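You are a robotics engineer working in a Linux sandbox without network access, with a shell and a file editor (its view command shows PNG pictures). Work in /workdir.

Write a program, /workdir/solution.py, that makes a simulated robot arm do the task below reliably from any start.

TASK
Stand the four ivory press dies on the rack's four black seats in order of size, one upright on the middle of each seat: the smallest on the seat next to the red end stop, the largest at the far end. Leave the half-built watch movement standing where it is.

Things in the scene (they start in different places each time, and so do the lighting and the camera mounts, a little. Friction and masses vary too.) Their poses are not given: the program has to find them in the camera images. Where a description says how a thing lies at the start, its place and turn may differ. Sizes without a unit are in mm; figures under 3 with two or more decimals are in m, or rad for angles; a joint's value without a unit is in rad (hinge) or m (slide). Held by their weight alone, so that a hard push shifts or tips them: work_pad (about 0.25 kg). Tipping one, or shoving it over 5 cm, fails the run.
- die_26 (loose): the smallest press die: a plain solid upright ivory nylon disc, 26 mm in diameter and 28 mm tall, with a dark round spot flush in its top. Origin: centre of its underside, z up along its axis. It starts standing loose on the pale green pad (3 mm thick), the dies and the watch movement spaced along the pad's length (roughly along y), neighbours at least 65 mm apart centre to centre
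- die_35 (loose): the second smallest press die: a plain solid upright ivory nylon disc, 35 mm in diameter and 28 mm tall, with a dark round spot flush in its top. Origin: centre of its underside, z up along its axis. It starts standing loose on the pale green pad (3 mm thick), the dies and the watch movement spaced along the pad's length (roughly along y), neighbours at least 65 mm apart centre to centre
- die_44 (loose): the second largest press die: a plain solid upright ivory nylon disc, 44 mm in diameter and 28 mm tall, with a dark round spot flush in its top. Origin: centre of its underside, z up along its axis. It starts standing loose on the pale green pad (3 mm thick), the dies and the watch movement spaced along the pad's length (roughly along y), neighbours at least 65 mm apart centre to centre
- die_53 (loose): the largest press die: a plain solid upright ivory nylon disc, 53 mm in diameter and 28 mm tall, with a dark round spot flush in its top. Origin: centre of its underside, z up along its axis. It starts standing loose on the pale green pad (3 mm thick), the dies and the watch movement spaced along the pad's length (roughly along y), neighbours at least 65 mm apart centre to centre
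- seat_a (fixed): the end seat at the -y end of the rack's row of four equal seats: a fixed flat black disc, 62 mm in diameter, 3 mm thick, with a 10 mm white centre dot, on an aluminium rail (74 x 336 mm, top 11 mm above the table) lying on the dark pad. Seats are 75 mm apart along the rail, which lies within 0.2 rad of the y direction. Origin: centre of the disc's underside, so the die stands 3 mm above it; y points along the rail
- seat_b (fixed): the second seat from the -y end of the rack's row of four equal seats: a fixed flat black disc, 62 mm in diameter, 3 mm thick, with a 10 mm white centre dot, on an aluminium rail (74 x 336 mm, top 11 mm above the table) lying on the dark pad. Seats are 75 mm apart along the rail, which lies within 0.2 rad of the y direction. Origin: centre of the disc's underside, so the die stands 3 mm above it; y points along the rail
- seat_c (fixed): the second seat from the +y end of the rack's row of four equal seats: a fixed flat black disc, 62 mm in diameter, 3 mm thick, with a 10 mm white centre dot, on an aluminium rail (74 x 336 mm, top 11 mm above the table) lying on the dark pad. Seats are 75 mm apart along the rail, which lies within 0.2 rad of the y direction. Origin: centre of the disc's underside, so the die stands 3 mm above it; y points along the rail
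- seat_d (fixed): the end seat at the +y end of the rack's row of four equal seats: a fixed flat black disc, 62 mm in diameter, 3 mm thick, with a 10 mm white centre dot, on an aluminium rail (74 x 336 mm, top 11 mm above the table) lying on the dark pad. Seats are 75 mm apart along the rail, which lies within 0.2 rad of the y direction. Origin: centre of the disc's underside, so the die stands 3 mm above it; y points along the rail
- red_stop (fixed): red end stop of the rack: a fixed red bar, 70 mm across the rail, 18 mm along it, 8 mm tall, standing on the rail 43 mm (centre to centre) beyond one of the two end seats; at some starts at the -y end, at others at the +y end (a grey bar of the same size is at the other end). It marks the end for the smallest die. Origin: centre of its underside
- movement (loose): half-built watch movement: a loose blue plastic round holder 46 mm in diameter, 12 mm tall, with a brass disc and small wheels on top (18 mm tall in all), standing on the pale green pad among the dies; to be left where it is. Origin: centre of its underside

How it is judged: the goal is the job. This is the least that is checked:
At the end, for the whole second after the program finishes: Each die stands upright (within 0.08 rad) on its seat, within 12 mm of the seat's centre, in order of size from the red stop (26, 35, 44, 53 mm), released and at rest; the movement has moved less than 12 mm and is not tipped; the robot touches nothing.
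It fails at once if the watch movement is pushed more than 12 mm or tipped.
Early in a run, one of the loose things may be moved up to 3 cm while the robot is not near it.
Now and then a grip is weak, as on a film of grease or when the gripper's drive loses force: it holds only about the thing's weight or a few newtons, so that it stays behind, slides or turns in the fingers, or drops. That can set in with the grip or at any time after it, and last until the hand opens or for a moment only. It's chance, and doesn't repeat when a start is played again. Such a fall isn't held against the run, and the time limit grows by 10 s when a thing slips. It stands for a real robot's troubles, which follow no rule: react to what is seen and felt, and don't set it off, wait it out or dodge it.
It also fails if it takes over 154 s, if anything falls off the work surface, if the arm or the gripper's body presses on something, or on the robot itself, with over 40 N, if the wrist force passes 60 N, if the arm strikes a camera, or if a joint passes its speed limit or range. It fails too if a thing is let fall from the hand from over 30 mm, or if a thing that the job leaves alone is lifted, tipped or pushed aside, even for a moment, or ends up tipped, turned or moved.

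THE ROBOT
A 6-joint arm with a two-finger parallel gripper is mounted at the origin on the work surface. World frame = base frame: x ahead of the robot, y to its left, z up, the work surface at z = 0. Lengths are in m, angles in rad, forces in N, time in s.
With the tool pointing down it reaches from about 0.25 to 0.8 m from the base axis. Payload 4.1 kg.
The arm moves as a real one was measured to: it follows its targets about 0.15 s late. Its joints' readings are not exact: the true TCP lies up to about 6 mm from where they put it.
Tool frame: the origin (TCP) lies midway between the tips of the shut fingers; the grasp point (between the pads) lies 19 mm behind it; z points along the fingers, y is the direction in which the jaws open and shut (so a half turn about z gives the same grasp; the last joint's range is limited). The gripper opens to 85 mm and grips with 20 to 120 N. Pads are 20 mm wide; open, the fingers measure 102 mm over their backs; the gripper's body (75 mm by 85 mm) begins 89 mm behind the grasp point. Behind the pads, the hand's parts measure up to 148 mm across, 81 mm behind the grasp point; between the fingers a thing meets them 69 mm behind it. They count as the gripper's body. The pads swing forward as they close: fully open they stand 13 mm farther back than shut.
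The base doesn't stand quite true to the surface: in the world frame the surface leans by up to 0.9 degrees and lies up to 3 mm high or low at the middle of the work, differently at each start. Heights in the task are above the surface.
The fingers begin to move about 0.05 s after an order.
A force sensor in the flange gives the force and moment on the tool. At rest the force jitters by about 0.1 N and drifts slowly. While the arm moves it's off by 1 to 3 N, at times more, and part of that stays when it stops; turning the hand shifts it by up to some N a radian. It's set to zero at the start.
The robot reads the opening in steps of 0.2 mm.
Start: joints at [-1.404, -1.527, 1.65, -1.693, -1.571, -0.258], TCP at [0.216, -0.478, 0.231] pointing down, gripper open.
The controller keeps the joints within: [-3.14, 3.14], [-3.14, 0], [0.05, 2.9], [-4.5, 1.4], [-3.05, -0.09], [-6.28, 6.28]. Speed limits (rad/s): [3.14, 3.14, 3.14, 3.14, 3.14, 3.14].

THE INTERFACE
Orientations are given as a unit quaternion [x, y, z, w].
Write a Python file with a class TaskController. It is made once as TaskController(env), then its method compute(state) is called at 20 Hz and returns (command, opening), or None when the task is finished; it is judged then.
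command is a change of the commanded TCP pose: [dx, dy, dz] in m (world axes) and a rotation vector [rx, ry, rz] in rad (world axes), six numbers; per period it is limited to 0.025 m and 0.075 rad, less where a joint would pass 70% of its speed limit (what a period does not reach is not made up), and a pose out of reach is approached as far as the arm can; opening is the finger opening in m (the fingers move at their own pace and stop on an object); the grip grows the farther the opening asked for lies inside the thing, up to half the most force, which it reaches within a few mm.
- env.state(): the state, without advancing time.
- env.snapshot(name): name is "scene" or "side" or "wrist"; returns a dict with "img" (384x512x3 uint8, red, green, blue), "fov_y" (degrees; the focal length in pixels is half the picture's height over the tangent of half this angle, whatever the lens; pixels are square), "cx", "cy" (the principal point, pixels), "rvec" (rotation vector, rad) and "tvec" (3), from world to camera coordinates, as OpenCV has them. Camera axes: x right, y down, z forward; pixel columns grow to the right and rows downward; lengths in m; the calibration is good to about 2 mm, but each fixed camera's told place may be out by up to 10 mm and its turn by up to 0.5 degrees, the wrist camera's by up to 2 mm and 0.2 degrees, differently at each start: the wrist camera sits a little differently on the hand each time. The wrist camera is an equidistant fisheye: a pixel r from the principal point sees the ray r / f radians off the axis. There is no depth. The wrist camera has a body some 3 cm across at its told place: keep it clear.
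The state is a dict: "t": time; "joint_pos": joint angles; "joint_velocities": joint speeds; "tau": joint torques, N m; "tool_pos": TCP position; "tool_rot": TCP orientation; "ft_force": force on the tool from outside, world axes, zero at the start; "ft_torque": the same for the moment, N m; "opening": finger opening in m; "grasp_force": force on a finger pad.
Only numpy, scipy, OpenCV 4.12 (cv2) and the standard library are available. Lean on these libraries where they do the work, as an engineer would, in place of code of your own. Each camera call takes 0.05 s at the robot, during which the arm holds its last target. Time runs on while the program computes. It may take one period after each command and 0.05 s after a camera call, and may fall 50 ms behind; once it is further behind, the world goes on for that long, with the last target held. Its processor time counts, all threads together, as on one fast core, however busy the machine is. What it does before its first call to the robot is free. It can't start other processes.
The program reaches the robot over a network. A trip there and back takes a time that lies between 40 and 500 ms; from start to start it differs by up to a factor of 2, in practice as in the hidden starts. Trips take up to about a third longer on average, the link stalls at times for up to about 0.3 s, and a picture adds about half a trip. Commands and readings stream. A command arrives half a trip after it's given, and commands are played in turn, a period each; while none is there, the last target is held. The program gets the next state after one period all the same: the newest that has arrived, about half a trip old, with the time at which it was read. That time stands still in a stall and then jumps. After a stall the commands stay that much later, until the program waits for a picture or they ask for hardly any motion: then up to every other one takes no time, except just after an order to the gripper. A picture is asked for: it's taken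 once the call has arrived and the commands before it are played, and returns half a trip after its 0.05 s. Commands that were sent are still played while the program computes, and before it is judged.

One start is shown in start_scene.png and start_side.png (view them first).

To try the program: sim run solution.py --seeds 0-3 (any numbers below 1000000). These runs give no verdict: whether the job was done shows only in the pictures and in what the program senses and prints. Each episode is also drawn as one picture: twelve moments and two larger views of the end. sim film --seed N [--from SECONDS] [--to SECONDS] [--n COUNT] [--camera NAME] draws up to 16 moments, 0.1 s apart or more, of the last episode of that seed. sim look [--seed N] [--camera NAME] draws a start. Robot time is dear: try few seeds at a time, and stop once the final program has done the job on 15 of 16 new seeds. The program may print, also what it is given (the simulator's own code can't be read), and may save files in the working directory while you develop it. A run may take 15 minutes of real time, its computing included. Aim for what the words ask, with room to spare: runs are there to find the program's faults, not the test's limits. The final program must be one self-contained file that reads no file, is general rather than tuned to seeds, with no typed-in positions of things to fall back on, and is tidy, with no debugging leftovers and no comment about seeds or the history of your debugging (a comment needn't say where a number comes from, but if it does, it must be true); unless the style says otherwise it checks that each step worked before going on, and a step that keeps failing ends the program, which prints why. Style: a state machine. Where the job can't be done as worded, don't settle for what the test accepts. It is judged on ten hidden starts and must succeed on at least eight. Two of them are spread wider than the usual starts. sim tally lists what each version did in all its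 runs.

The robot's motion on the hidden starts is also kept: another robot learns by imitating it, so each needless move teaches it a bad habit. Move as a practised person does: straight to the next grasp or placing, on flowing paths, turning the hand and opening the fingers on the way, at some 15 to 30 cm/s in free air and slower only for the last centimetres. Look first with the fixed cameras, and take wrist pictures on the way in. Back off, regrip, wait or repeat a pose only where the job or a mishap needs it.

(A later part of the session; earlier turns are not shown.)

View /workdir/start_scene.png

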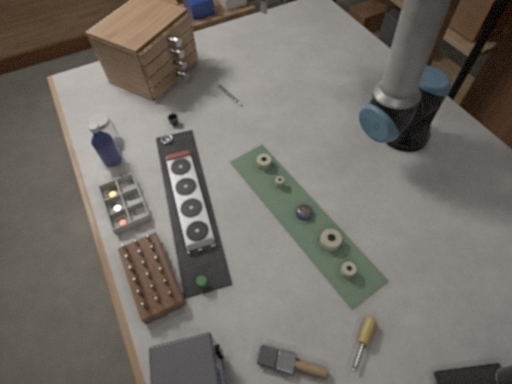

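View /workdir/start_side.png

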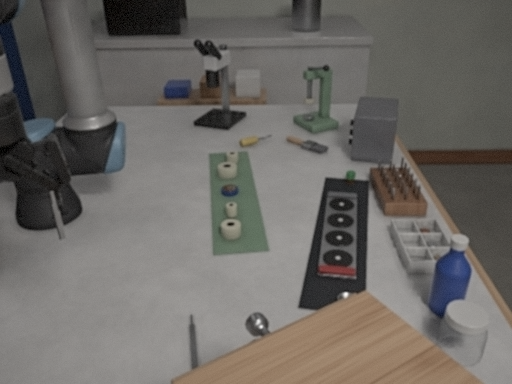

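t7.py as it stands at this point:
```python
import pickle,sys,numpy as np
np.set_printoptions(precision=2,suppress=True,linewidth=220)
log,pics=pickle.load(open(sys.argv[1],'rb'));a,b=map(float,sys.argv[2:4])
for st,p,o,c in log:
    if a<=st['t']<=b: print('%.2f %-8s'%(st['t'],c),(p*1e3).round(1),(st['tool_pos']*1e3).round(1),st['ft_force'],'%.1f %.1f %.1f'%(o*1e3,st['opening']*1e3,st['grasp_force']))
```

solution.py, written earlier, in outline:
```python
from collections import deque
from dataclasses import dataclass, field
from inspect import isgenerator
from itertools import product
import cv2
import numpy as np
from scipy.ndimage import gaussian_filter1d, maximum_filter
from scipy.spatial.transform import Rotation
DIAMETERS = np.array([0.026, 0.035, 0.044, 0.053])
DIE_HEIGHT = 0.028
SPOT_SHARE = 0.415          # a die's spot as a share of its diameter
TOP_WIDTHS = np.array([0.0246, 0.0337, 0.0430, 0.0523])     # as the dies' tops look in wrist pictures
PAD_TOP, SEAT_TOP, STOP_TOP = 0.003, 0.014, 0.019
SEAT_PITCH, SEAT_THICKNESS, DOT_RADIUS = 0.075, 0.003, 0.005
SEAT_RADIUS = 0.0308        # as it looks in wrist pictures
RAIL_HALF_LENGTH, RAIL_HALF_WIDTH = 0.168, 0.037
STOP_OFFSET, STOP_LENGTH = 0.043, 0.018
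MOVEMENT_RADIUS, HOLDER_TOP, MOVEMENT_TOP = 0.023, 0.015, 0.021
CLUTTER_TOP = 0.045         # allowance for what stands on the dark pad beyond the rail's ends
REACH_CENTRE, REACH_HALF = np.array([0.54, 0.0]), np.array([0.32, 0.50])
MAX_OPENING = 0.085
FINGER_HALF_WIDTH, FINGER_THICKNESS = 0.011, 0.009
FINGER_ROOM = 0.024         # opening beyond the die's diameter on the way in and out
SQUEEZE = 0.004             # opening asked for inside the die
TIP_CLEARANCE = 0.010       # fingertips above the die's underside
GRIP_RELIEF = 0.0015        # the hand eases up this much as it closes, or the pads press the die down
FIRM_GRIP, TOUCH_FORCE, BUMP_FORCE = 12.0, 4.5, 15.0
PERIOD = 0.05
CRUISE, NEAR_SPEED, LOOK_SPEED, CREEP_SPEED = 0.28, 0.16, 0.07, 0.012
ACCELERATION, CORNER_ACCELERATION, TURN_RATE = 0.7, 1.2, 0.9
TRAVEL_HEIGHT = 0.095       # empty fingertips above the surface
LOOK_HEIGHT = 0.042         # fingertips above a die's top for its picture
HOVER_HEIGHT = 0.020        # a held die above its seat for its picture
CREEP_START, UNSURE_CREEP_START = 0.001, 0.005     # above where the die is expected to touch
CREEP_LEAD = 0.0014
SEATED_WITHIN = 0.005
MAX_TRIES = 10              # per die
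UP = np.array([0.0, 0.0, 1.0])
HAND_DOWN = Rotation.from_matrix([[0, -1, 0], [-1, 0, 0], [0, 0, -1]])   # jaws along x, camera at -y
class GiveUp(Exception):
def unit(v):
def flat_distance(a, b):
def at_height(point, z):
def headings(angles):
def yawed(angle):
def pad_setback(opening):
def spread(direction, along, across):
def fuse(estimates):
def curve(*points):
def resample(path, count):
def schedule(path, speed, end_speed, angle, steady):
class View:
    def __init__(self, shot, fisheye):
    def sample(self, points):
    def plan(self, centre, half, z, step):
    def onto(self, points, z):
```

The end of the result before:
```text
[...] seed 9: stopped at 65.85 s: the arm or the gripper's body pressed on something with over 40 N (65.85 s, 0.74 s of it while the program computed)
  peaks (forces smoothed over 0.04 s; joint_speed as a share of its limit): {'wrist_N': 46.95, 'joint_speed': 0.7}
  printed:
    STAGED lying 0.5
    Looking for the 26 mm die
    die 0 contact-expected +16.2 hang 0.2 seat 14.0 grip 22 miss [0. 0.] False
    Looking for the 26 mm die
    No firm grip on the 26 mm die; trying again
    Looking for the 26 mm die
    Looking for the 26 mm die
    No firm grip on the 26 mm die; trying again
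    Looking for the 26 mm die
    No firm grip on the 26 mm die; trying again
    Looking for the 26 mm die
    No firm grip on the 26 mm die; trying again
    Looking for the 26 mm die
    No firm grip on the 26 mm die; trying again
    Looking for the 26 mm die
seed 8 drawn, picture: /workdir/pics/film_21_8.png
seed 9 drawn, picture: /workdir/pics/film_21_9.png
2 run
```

```bash
cd /workdir; sim film --seed 9 --from 10 --to 36 --n 16 --camera wrist; sim film --seed 8 --from 52 --to 73 --n 16 --camera wrist; ls -t data | head -3
```

View /workdir/pics/film_21_9.png

```text
picture: /workdir/pics/part_0_9.png
picture: /workdir/pics/part_1_8.png
r_1799214629095055287.pkl
r_1799214480134683132.pkl
r_1799214475461962680.pkl
```

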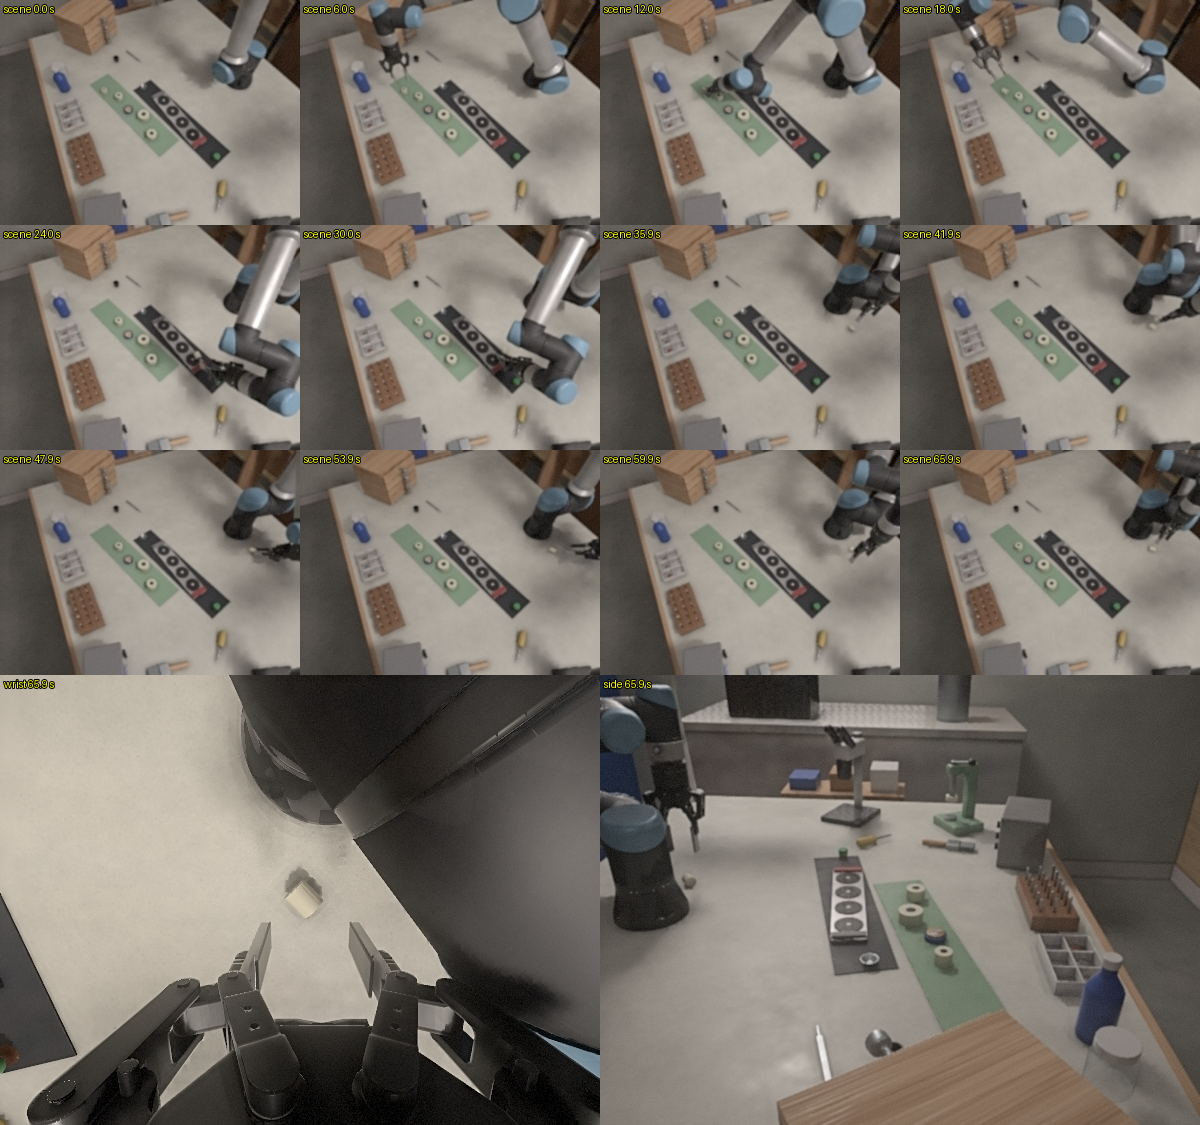

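View /workdir/pics/part_0_9.png

```bash
cd /workdir; cat > t9.py <<'E'
from solution import *
import pickle,glob,sys
log,pics=pickle.load(open(sys.argv[1],'rb'))
ex=[p for p in pics if p[1]=='examine'];rows=[]
for a,b in zip(ex[::2],ex[1::2]):
    c=at_height(a[4]-[0,.01,0],.017);size=int(sys.argv[2+len(rows)])
    d=Die(size,c);V=[View(p[2],True) for p in(a,b)];r=fit_fallen(V,d,[]);print(r);row=[]
    for v in V:
        m,g=stray_ivory(v,c,.05,.017,.001,[]);img=v.plan(c,.05,.017,.001)[0]
        o=np.dstack([m*255,draw_die(v,g,*r,d.diameter)*255 if r else m*0,m*0])
        row+=[cv2.resize(np.clip(img*170,0,255).astype('u1'),(400,400),interpolation=cv2.INTER_CUBIC),cv2.resize(o,(400,400),interpolation=0)]
    rows.append(np.hstack(row))
cv2.imwrite('pics/f.png',np.vstack(rows)[...,::-1])
E
python3 t9.py data/r_1799214629095055287.pkl 1 0 0 0
```

View /workdir/pics/f.png

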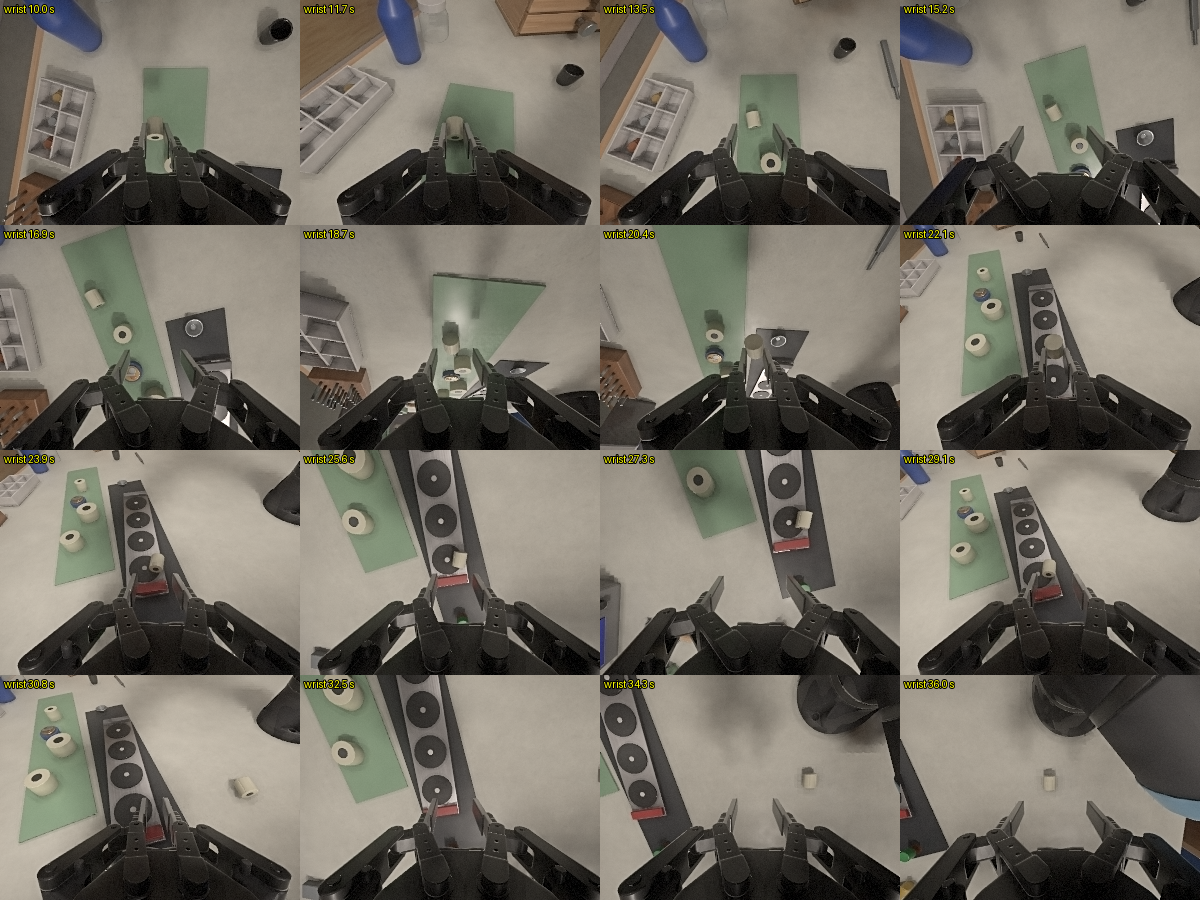

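```text
(array([ 0.53037978, -0.10601456,  0.02295776]), array([0.91354546, 0.40673664, 0.        ]))
(array([ 0.44868235, -0.00364029,  0.01526081]), array([ 0.5      , -0.8660254,  0.       ]))
(array([ 0.66340896, -0.08863775,  0.03182723]), array([-0., -0., -1.]))
(array([ 0.66405706, -0.09414087,  0.02728543]), array([6.123234e-17, 1.000000e+00, 0.000000e+00]))
```

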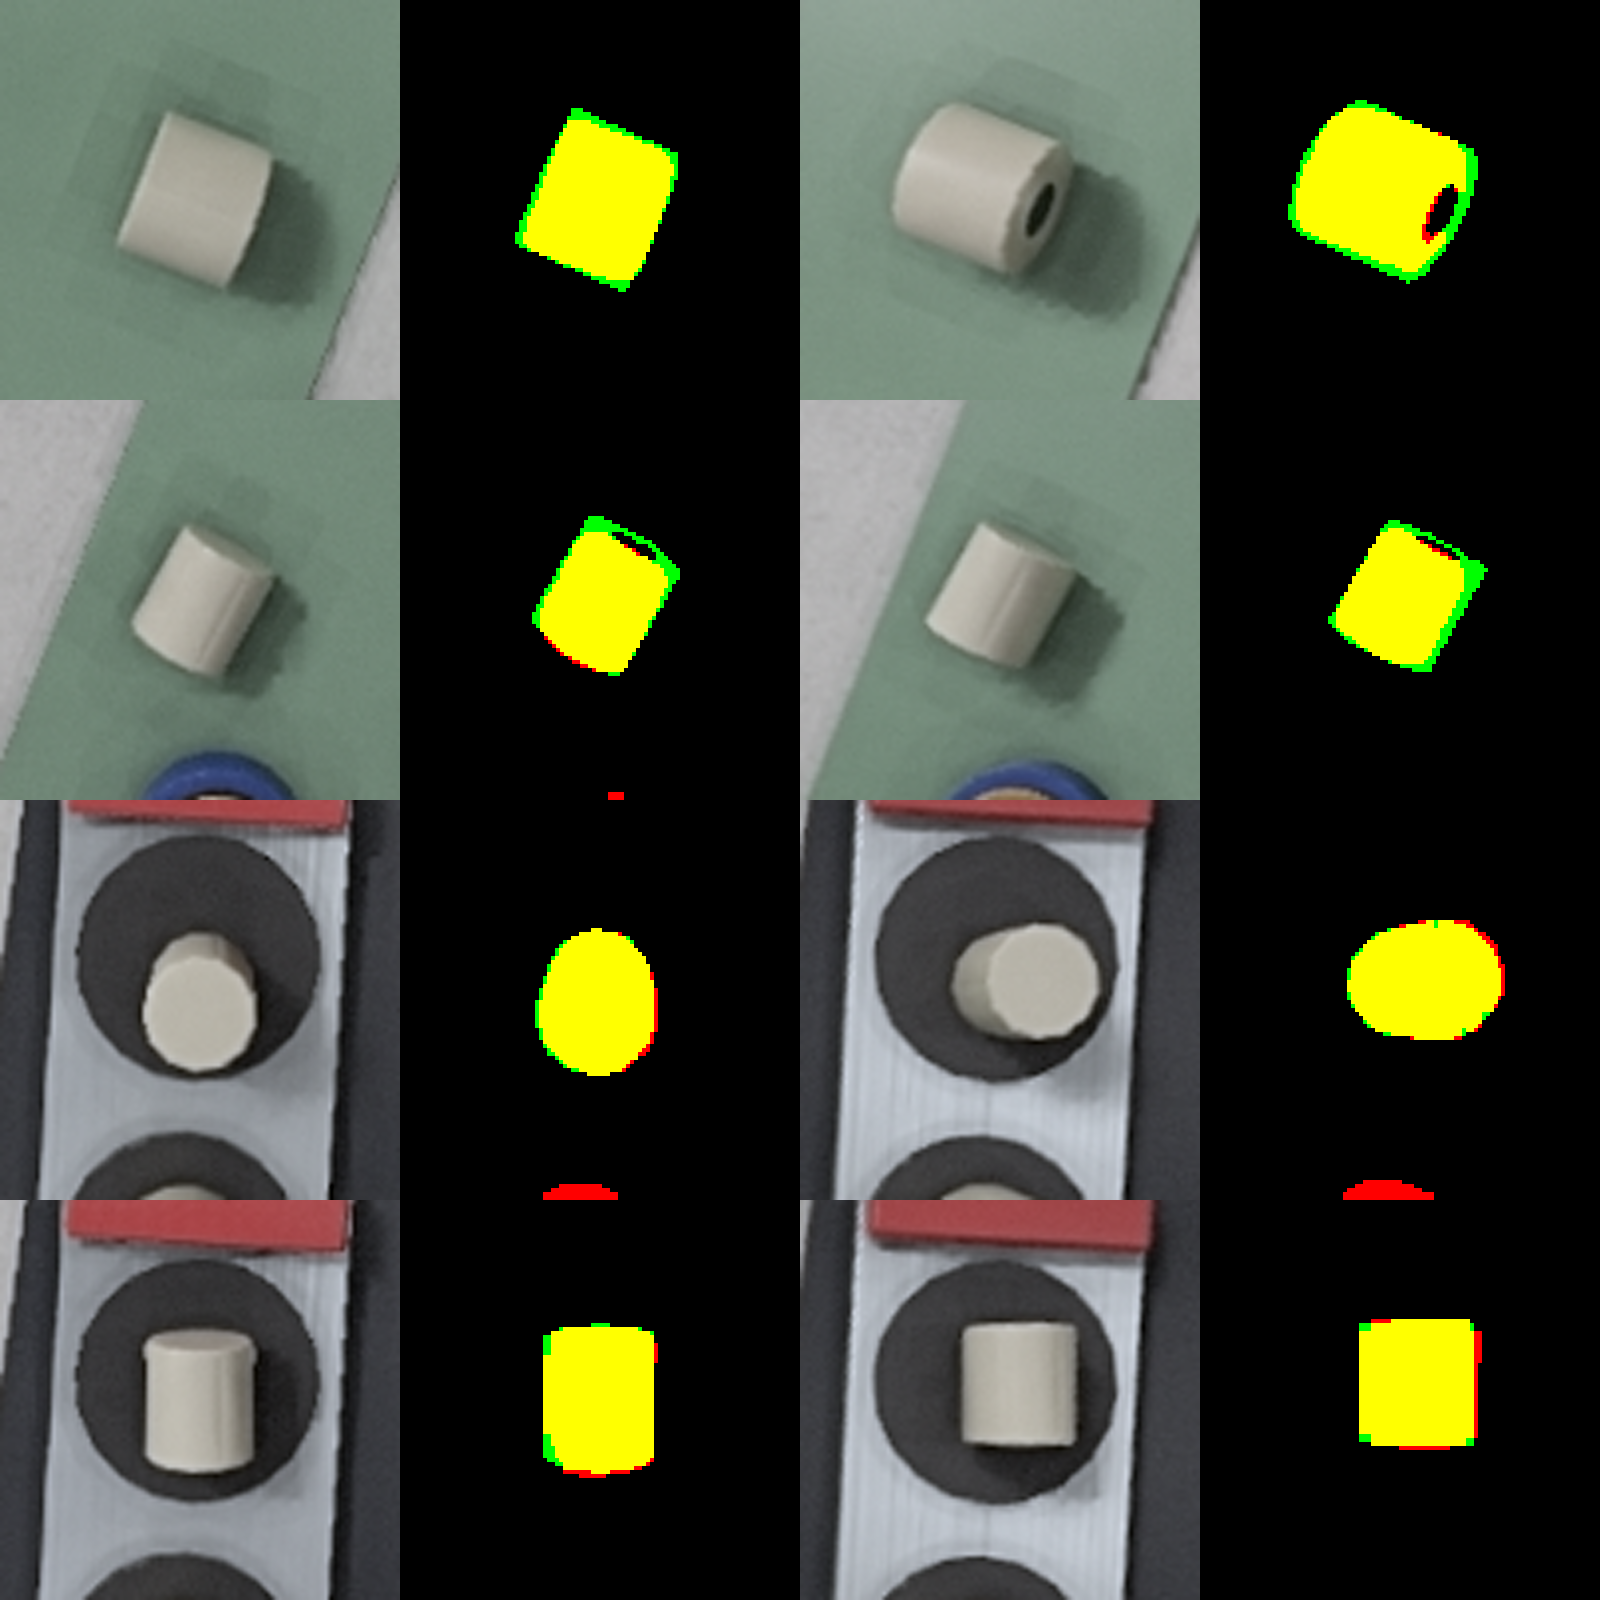

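```bash
cd /workdir; python3 t7.py data/r_1799214629095055287.pkl 60.4 62.3; echo;  python3 t7.py data/r_1799214629095055287.pkl 57.4 58.6; echo; python3 t7.py data/r_1799214629095055287.pkl 4.8 6.0
```

```bash
cd /workdir; sim film --seed 8 --from 56.5 --to 62.5 --n 16 --camera side
```

```text
60.42 carry    [659.7 -92.1  74.2] [614.1 -72.8 105.5] [-1.32  3.41 -0.27] 22.0 22.5 25.0
60.47 carry    [662.2 -93.2  65.2] [617.8 -74.5 105.4] [-2.31  2.79  1.42] 22.0 22.5 25.0
60.52 carry    [663.4 -93.7  57.6] [622.7 -76.7 104.6] [-1.28  3.84  2.63] 22.0 22.5 25.0
60.57 carry    [663.8 -93.8  51.7] [629.  -79.5 102.7] [-0.89  3.94  2.72] 22.0 22.5 25.0
60.62 carry    [664.  -93.9  47.4] [636.1 -82.5  99.4] [-1.82  3.36  1.51] 22.0 22.5 25.0
60.67 lower    [664.  -93.9  45.9] [643.3 -85.4  94.2] [-1.79  3.78  0.84] 22.0 22.5 25.0
60.72 lower    [664.  -93.9  43.2] [649.8 -88.   87.3] [-0.5   4.31  0.5 ] 22.0 22.5 25.0
60.76 lower    [664.  -93.9  39.4] [654.2 -89.7  80.6] [-0.05  4.41  1.72] 22.0 22.5 25.0
60.81 lower    [664.  -93.9  35.8] [658.1 -91.2  72.3] [-0.61  6.57  1.42] 22.0 22.5 25.0
60.87 lower    [664.  -93.9  33.5] [660.9 -92.5  63.3] [-0.28  3.51  0.19] 22.0 22.5 25.0
60.92 lower    [664.  -93.9  32.4] [662.2 -93.1  56.8] [-2.53  4.21  0.11] 22.0 22.5 25.0
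60.97 lower    [664.  -93.9  32.4] [663.  -93.5  51.9] [-1.1   3.36 -0.25] 22.0 22.5 25.0
61.02 lower    [664.  -93.9  32.4] [663.4 -93.7  48.4] [-0.72  3.73  0.65] 22.0 22.5 25.0
61.06 lower    [664.  -93.9  32.4] [663.7 -93.8  45.6] [-0.91  4.16  1.7 ] 22.0 22.5 25.0
61.12 lower    [664.  -93.9  32.4] [663.8 -93.8  41.7] [-1.02  4.04  1.81] 22.0 22.5 25.0
61.17 lower    [664.  -93.9  32.4] [663.9 -93.9  38.5] [-1.46  4.31  1.49] 22.0 22.5 25.0
61.21 lower    [664.  -93.9  32.4] [663.8 -93.9  36.2] [-1.88  3.89  0.99] 22.0 22.5 25.0
61.27 lower    [664.  -93.9  32.4] [663.8 -93.9  34.1] [-1.28  3.6   0.91] 22.0 22.5 25.0
61.31 lower    [664.  -93.9  31.9] [663.8 -93.9  33.3] [-1.28  4.09  0.88] 22.0 22.5 25.0
61.37 lower    [664.  -93.9  31.3] [663.9 -93.9  32.7] [-1.6   3.8   1.54] 22.0 22.5 25.0
61.42 lower    [664.  -93.9  31.1] [663.9 -93.9  32.5] [-1.39  4.1   1.37] 22.0 22.5 25.0
61.46 lower    [664.  -93.9  31. ] [663.9 -93.9  32.4] [-1.2   3.99  2.1 ] 22.0 22.5 25.0
61.52 lower    [664.  -93.9  30.9] [664.  -93.9  32.3] [-1.45  4.08  1.55] 22.0 22.5 25.0
61.57 lower    [664.  -93.9  30.5] [663.9 -93.9  31.9] [-1.43  3.9   1.18] 22.0 22.5 25.0
61.62 lower    [664.  -93.9  30.2] [664.  -93.9  31.6] [-1.79  4.26  1.6 ] 22.0 22.5 25.1
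61.67 lower    [664.  -93.9  30.1] [664.  -94.   31.5] [-1.96  4.36  4.29] 22.0 22.5 25.2
61.72 lower    [664.  -93.9  30.1] [664.1 -94.   31.5] [-2.12  4.2   5.18] 22.0 22.5 25.3
61.77 lower    [664.  -93.9  31.9] [664.1 -94.   31.4] [-2.69  4.53  6.53] 22.0 22.5 25.4
61.81 release  [664.  -93.9  31.9] [664.2 -94.   31.4] [-2.8   4.78  7.93] 50.0 22.5 25.5
61.87 release  [664.  -93.9  31.9] [664.3 -94.1  31.4] [-3.16  4.85  9.52] 50.0 22.5 25.6
61.92 release  [664.  -93.9  31.9] [664.3 -94.1  31.3] [-3.44  4.99 10.03] 50.0 22.5 25.6
61.97 release  [664.  -93.9  31.9] [664.3 -94.1  31.4] [-1.71  3.79  6.41] 50.0 22.5 25.4
62.02 release  [664.  -93.9  31.9] [664.1 -94.   31.4] [-1.98  3.84  1.18] 50.0 26.0 0.0
62.07 release  [664.  -93.9  31.9] [664.  -93.9  31.5] [-1.59  3.61  1.55] 50.0 33.4 0.0
62.12 release  [664.  -93.9  31.9] [664.  -93.9  31.7] [-1.58  3.66  1.29] 50.0 41.0 0.0
62.17 release  [664.  -92.7  33.2] [664.  -93.9  31.8] [-1.36  3.98  1.52] 50.0 48.5 0.0
62.22 release  [664.  -90.4  35.5] [664.  -93.9  31.9] [-1.37  3.69  1.66] 50.0 50.0 0.0
62.27 release  [664.  -87.   38.8] [664.  -93.9  31.9] [-1.49  3.77  1.39] 50.0 50.0 0.0

57.43 descend  [448.3  -3.   15.9] [469.2 -38.7  58.9] [ 2.   -1.86 -1.92] 50.0 50.0 0.0
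57.48 descend  [447.8  -2.2  14.9] [467.1 -35.2  54.6] [ 2.   -1.94 -2.61] 50.0 50.0 0.0
57.53 grip     [447.8  -2.2  14.9] [464.7 -31.1  49.7] [ 1.82 -2.73 -2.82] 22.0 50.0 0.0
57.58 grip     [447.8  -2.2  14.9] [462.1 -26.6  44.5] [ 0.9  -1.33 -3.1 ] 22.0 50.0 0.0
57.63 grip     [447.8  -2.2  16.4] [459.4 -22.   39.1] [ 1.82 -0.79 -2.61] 22.0 50.0 0.0
57.68 grip     [447.8  -2.2  16.4] [456.8 -17.5  33.6] [ 1.3  -2.41 -2.22] 22.0 50.0 0.0
57.73 grip     [447.8  -2.2  16.4] [454.3 -13.3  28.5] [ 0.68 -1.64 -1.9 ] 22.0 50.0 0.0
57.78 grip     [447.8  -2.2  16.4] [452.1  -9.5  24. ] [ 1.01  0.05 -1.99] 22.0 50.0 0.0
57.83 carry    [447.8  -2.2  18.4] [450.4  -6.7  20.5] [ 0.67 -0.91 -3.04] 22.0 50.0 0.0
58.27 carry    [447.8  -2.2  21.8] [447.8  -2.2  16.4] [ 1.23 -0.86 -2.81] 22.0 22.5 25.1
58.32 carry    [447.8  -2.2  27. ] [447.8  -2.2  16.4] [ 1.02 -1.24 -2.91] 22.0 22.5 25.1
58.37 carry    [447.8  -2.2  34. ] [447.8  -2.2  16.4] [ 1.05 -0.76 -3.01] 22.0 22.5 25.1
58.41 carry    [448.   -2.3  42.6] [447.8  -2.2  16.7] [ 0.78 -0.73 -2.96] 22.0 22.5 25.1
58.47 carry    [448.8  -2.6  52.8] [447.7  -2.1  18.2] [ 1.17  0.01 -3.23] 22.0 22.5 25.1
58.52 carry    [450.9  -3.5  64.4] [447.7  -2.1  20.7] [ 0.47  0.32 -3.6 ] 22.0 22.5 25.1
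58.56 carry    [454.5  -5.   75. ] [447.7  -2.1  23.7] [ 0.11 -0.42 -3.75] 22.0 22.5 25.1

4.94 carry    [422.1 174.9  13.7] [422.1 174.9   8.4] [-1.21  1.95 -0.24] 49.0 49.6 33.3
4.99 carry    [422.1 174.9  18.9] [422.1 175.    8.4] [-1.6   1.87 -0.39] 49.0 49.8 30.9
5.04 carry    [422.1 174.9  24. ] [422.  175.    8.4] [-1.33  1.83 -0.17] 49.0 51.5 5.3
5.09 carry    [422.1 174.9  27.4] [422.  174.9   8.8] [-1.46  1.97 -0.05] 49.0 51.7 1.5
5.14 carry    [422.1 174.9  29.1] [421.9 174.9   9.9] [-1.29  1.6  -0.71] 49.0 51.7 1.4
5.19 recover  [422.1 174.9  29.1] [421.9 174.9  12.3] [-1.51  1.51 -0.6 ] 49.0 51.7 1.5
5.24 recover  [422.1 174.9  29.1] [421.9 174.9  15.8] [-1.39  2.17 -0.88] 49.0 51.7 2.0
5.29 recover  [422.1 174.9  29.1] [422.  174.9  19.9] [-1.74  2.44 -0.61] 49.0 51.5 2.1
5.33 recover  [422.1 174.9  29.1] [422.1 175.   22.9] [-2.64  1.85 -0.32] 49.0 51.5 2.1
5.39 carry    [422.2 174.9  30.8] [422.2 175.   26.1] [-2.11  1.69 -0.54] 49.0 51.5 2.1
5.44 carry    [422.9 174.8  34.1] [422.2 175.   27.5] [-1.43  1.62  0.09] 49.0 51.5 2.1
5.49 carry    [425.1 174.3  38.6] [422.2 175.   28.3] [-1.25  2.11 -0.11] 49.0 51.2 2.1
5.53 carry    [429.7 173.3  43.3] [422.1 175.   28.6] [-1.52  1.78 -0.58] 49.0 51.2 2.2
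5.59 carry    [436.8 171.8  47.3] [422.1 175.   29.2] [-1.3   2.03 -0.95] 49.0 51.2 2.1
5.64 carry    [446.  169.9  50.4] [422.2 174.9  30.3] [-2.03  1.78 -1.12] 49.0 51.0 2.1
5.69 carry    [454.3 168.2  52. ] [422.7 174.7  32.6] [-2.13  2.08 -1.26] 49.0 49.1 0.0
5.74 carry    [459.8 167.   53.1] [424.5 174.4  35.9] [-3.27  1.89 -0.36] 49.0 48.9 0.0
5.79 carry    [462.6 166.4  53.7] [427.9 173.8  39.7] [-1.38  3.37  0.01] 49.0 48.9 0.0
5.83 approach [462.5 166.4  55.5] [432.3 172.9  42.9] [-1.9   3.01 -0.06] 77.0 48.9 0.0
5.89 approach [462.4 166.5  59.1] [440.2 171.3  46.9] [-2.15  2.27  0.25] 77.0 48.9 0.0
5.94 approach [461.7 166.6  64.4] [447.4 169.8  49.5] [-1.15  1.66  0.81] 77.0 48.9 0.0
5.99 approach [460.  167.   70.2] [453.4 168.4  51.3] [-0.13  0.59 -0.76] 77.0 48.9 0.0
```

```text
picture: /workdir/pics/part_2_8.png
```

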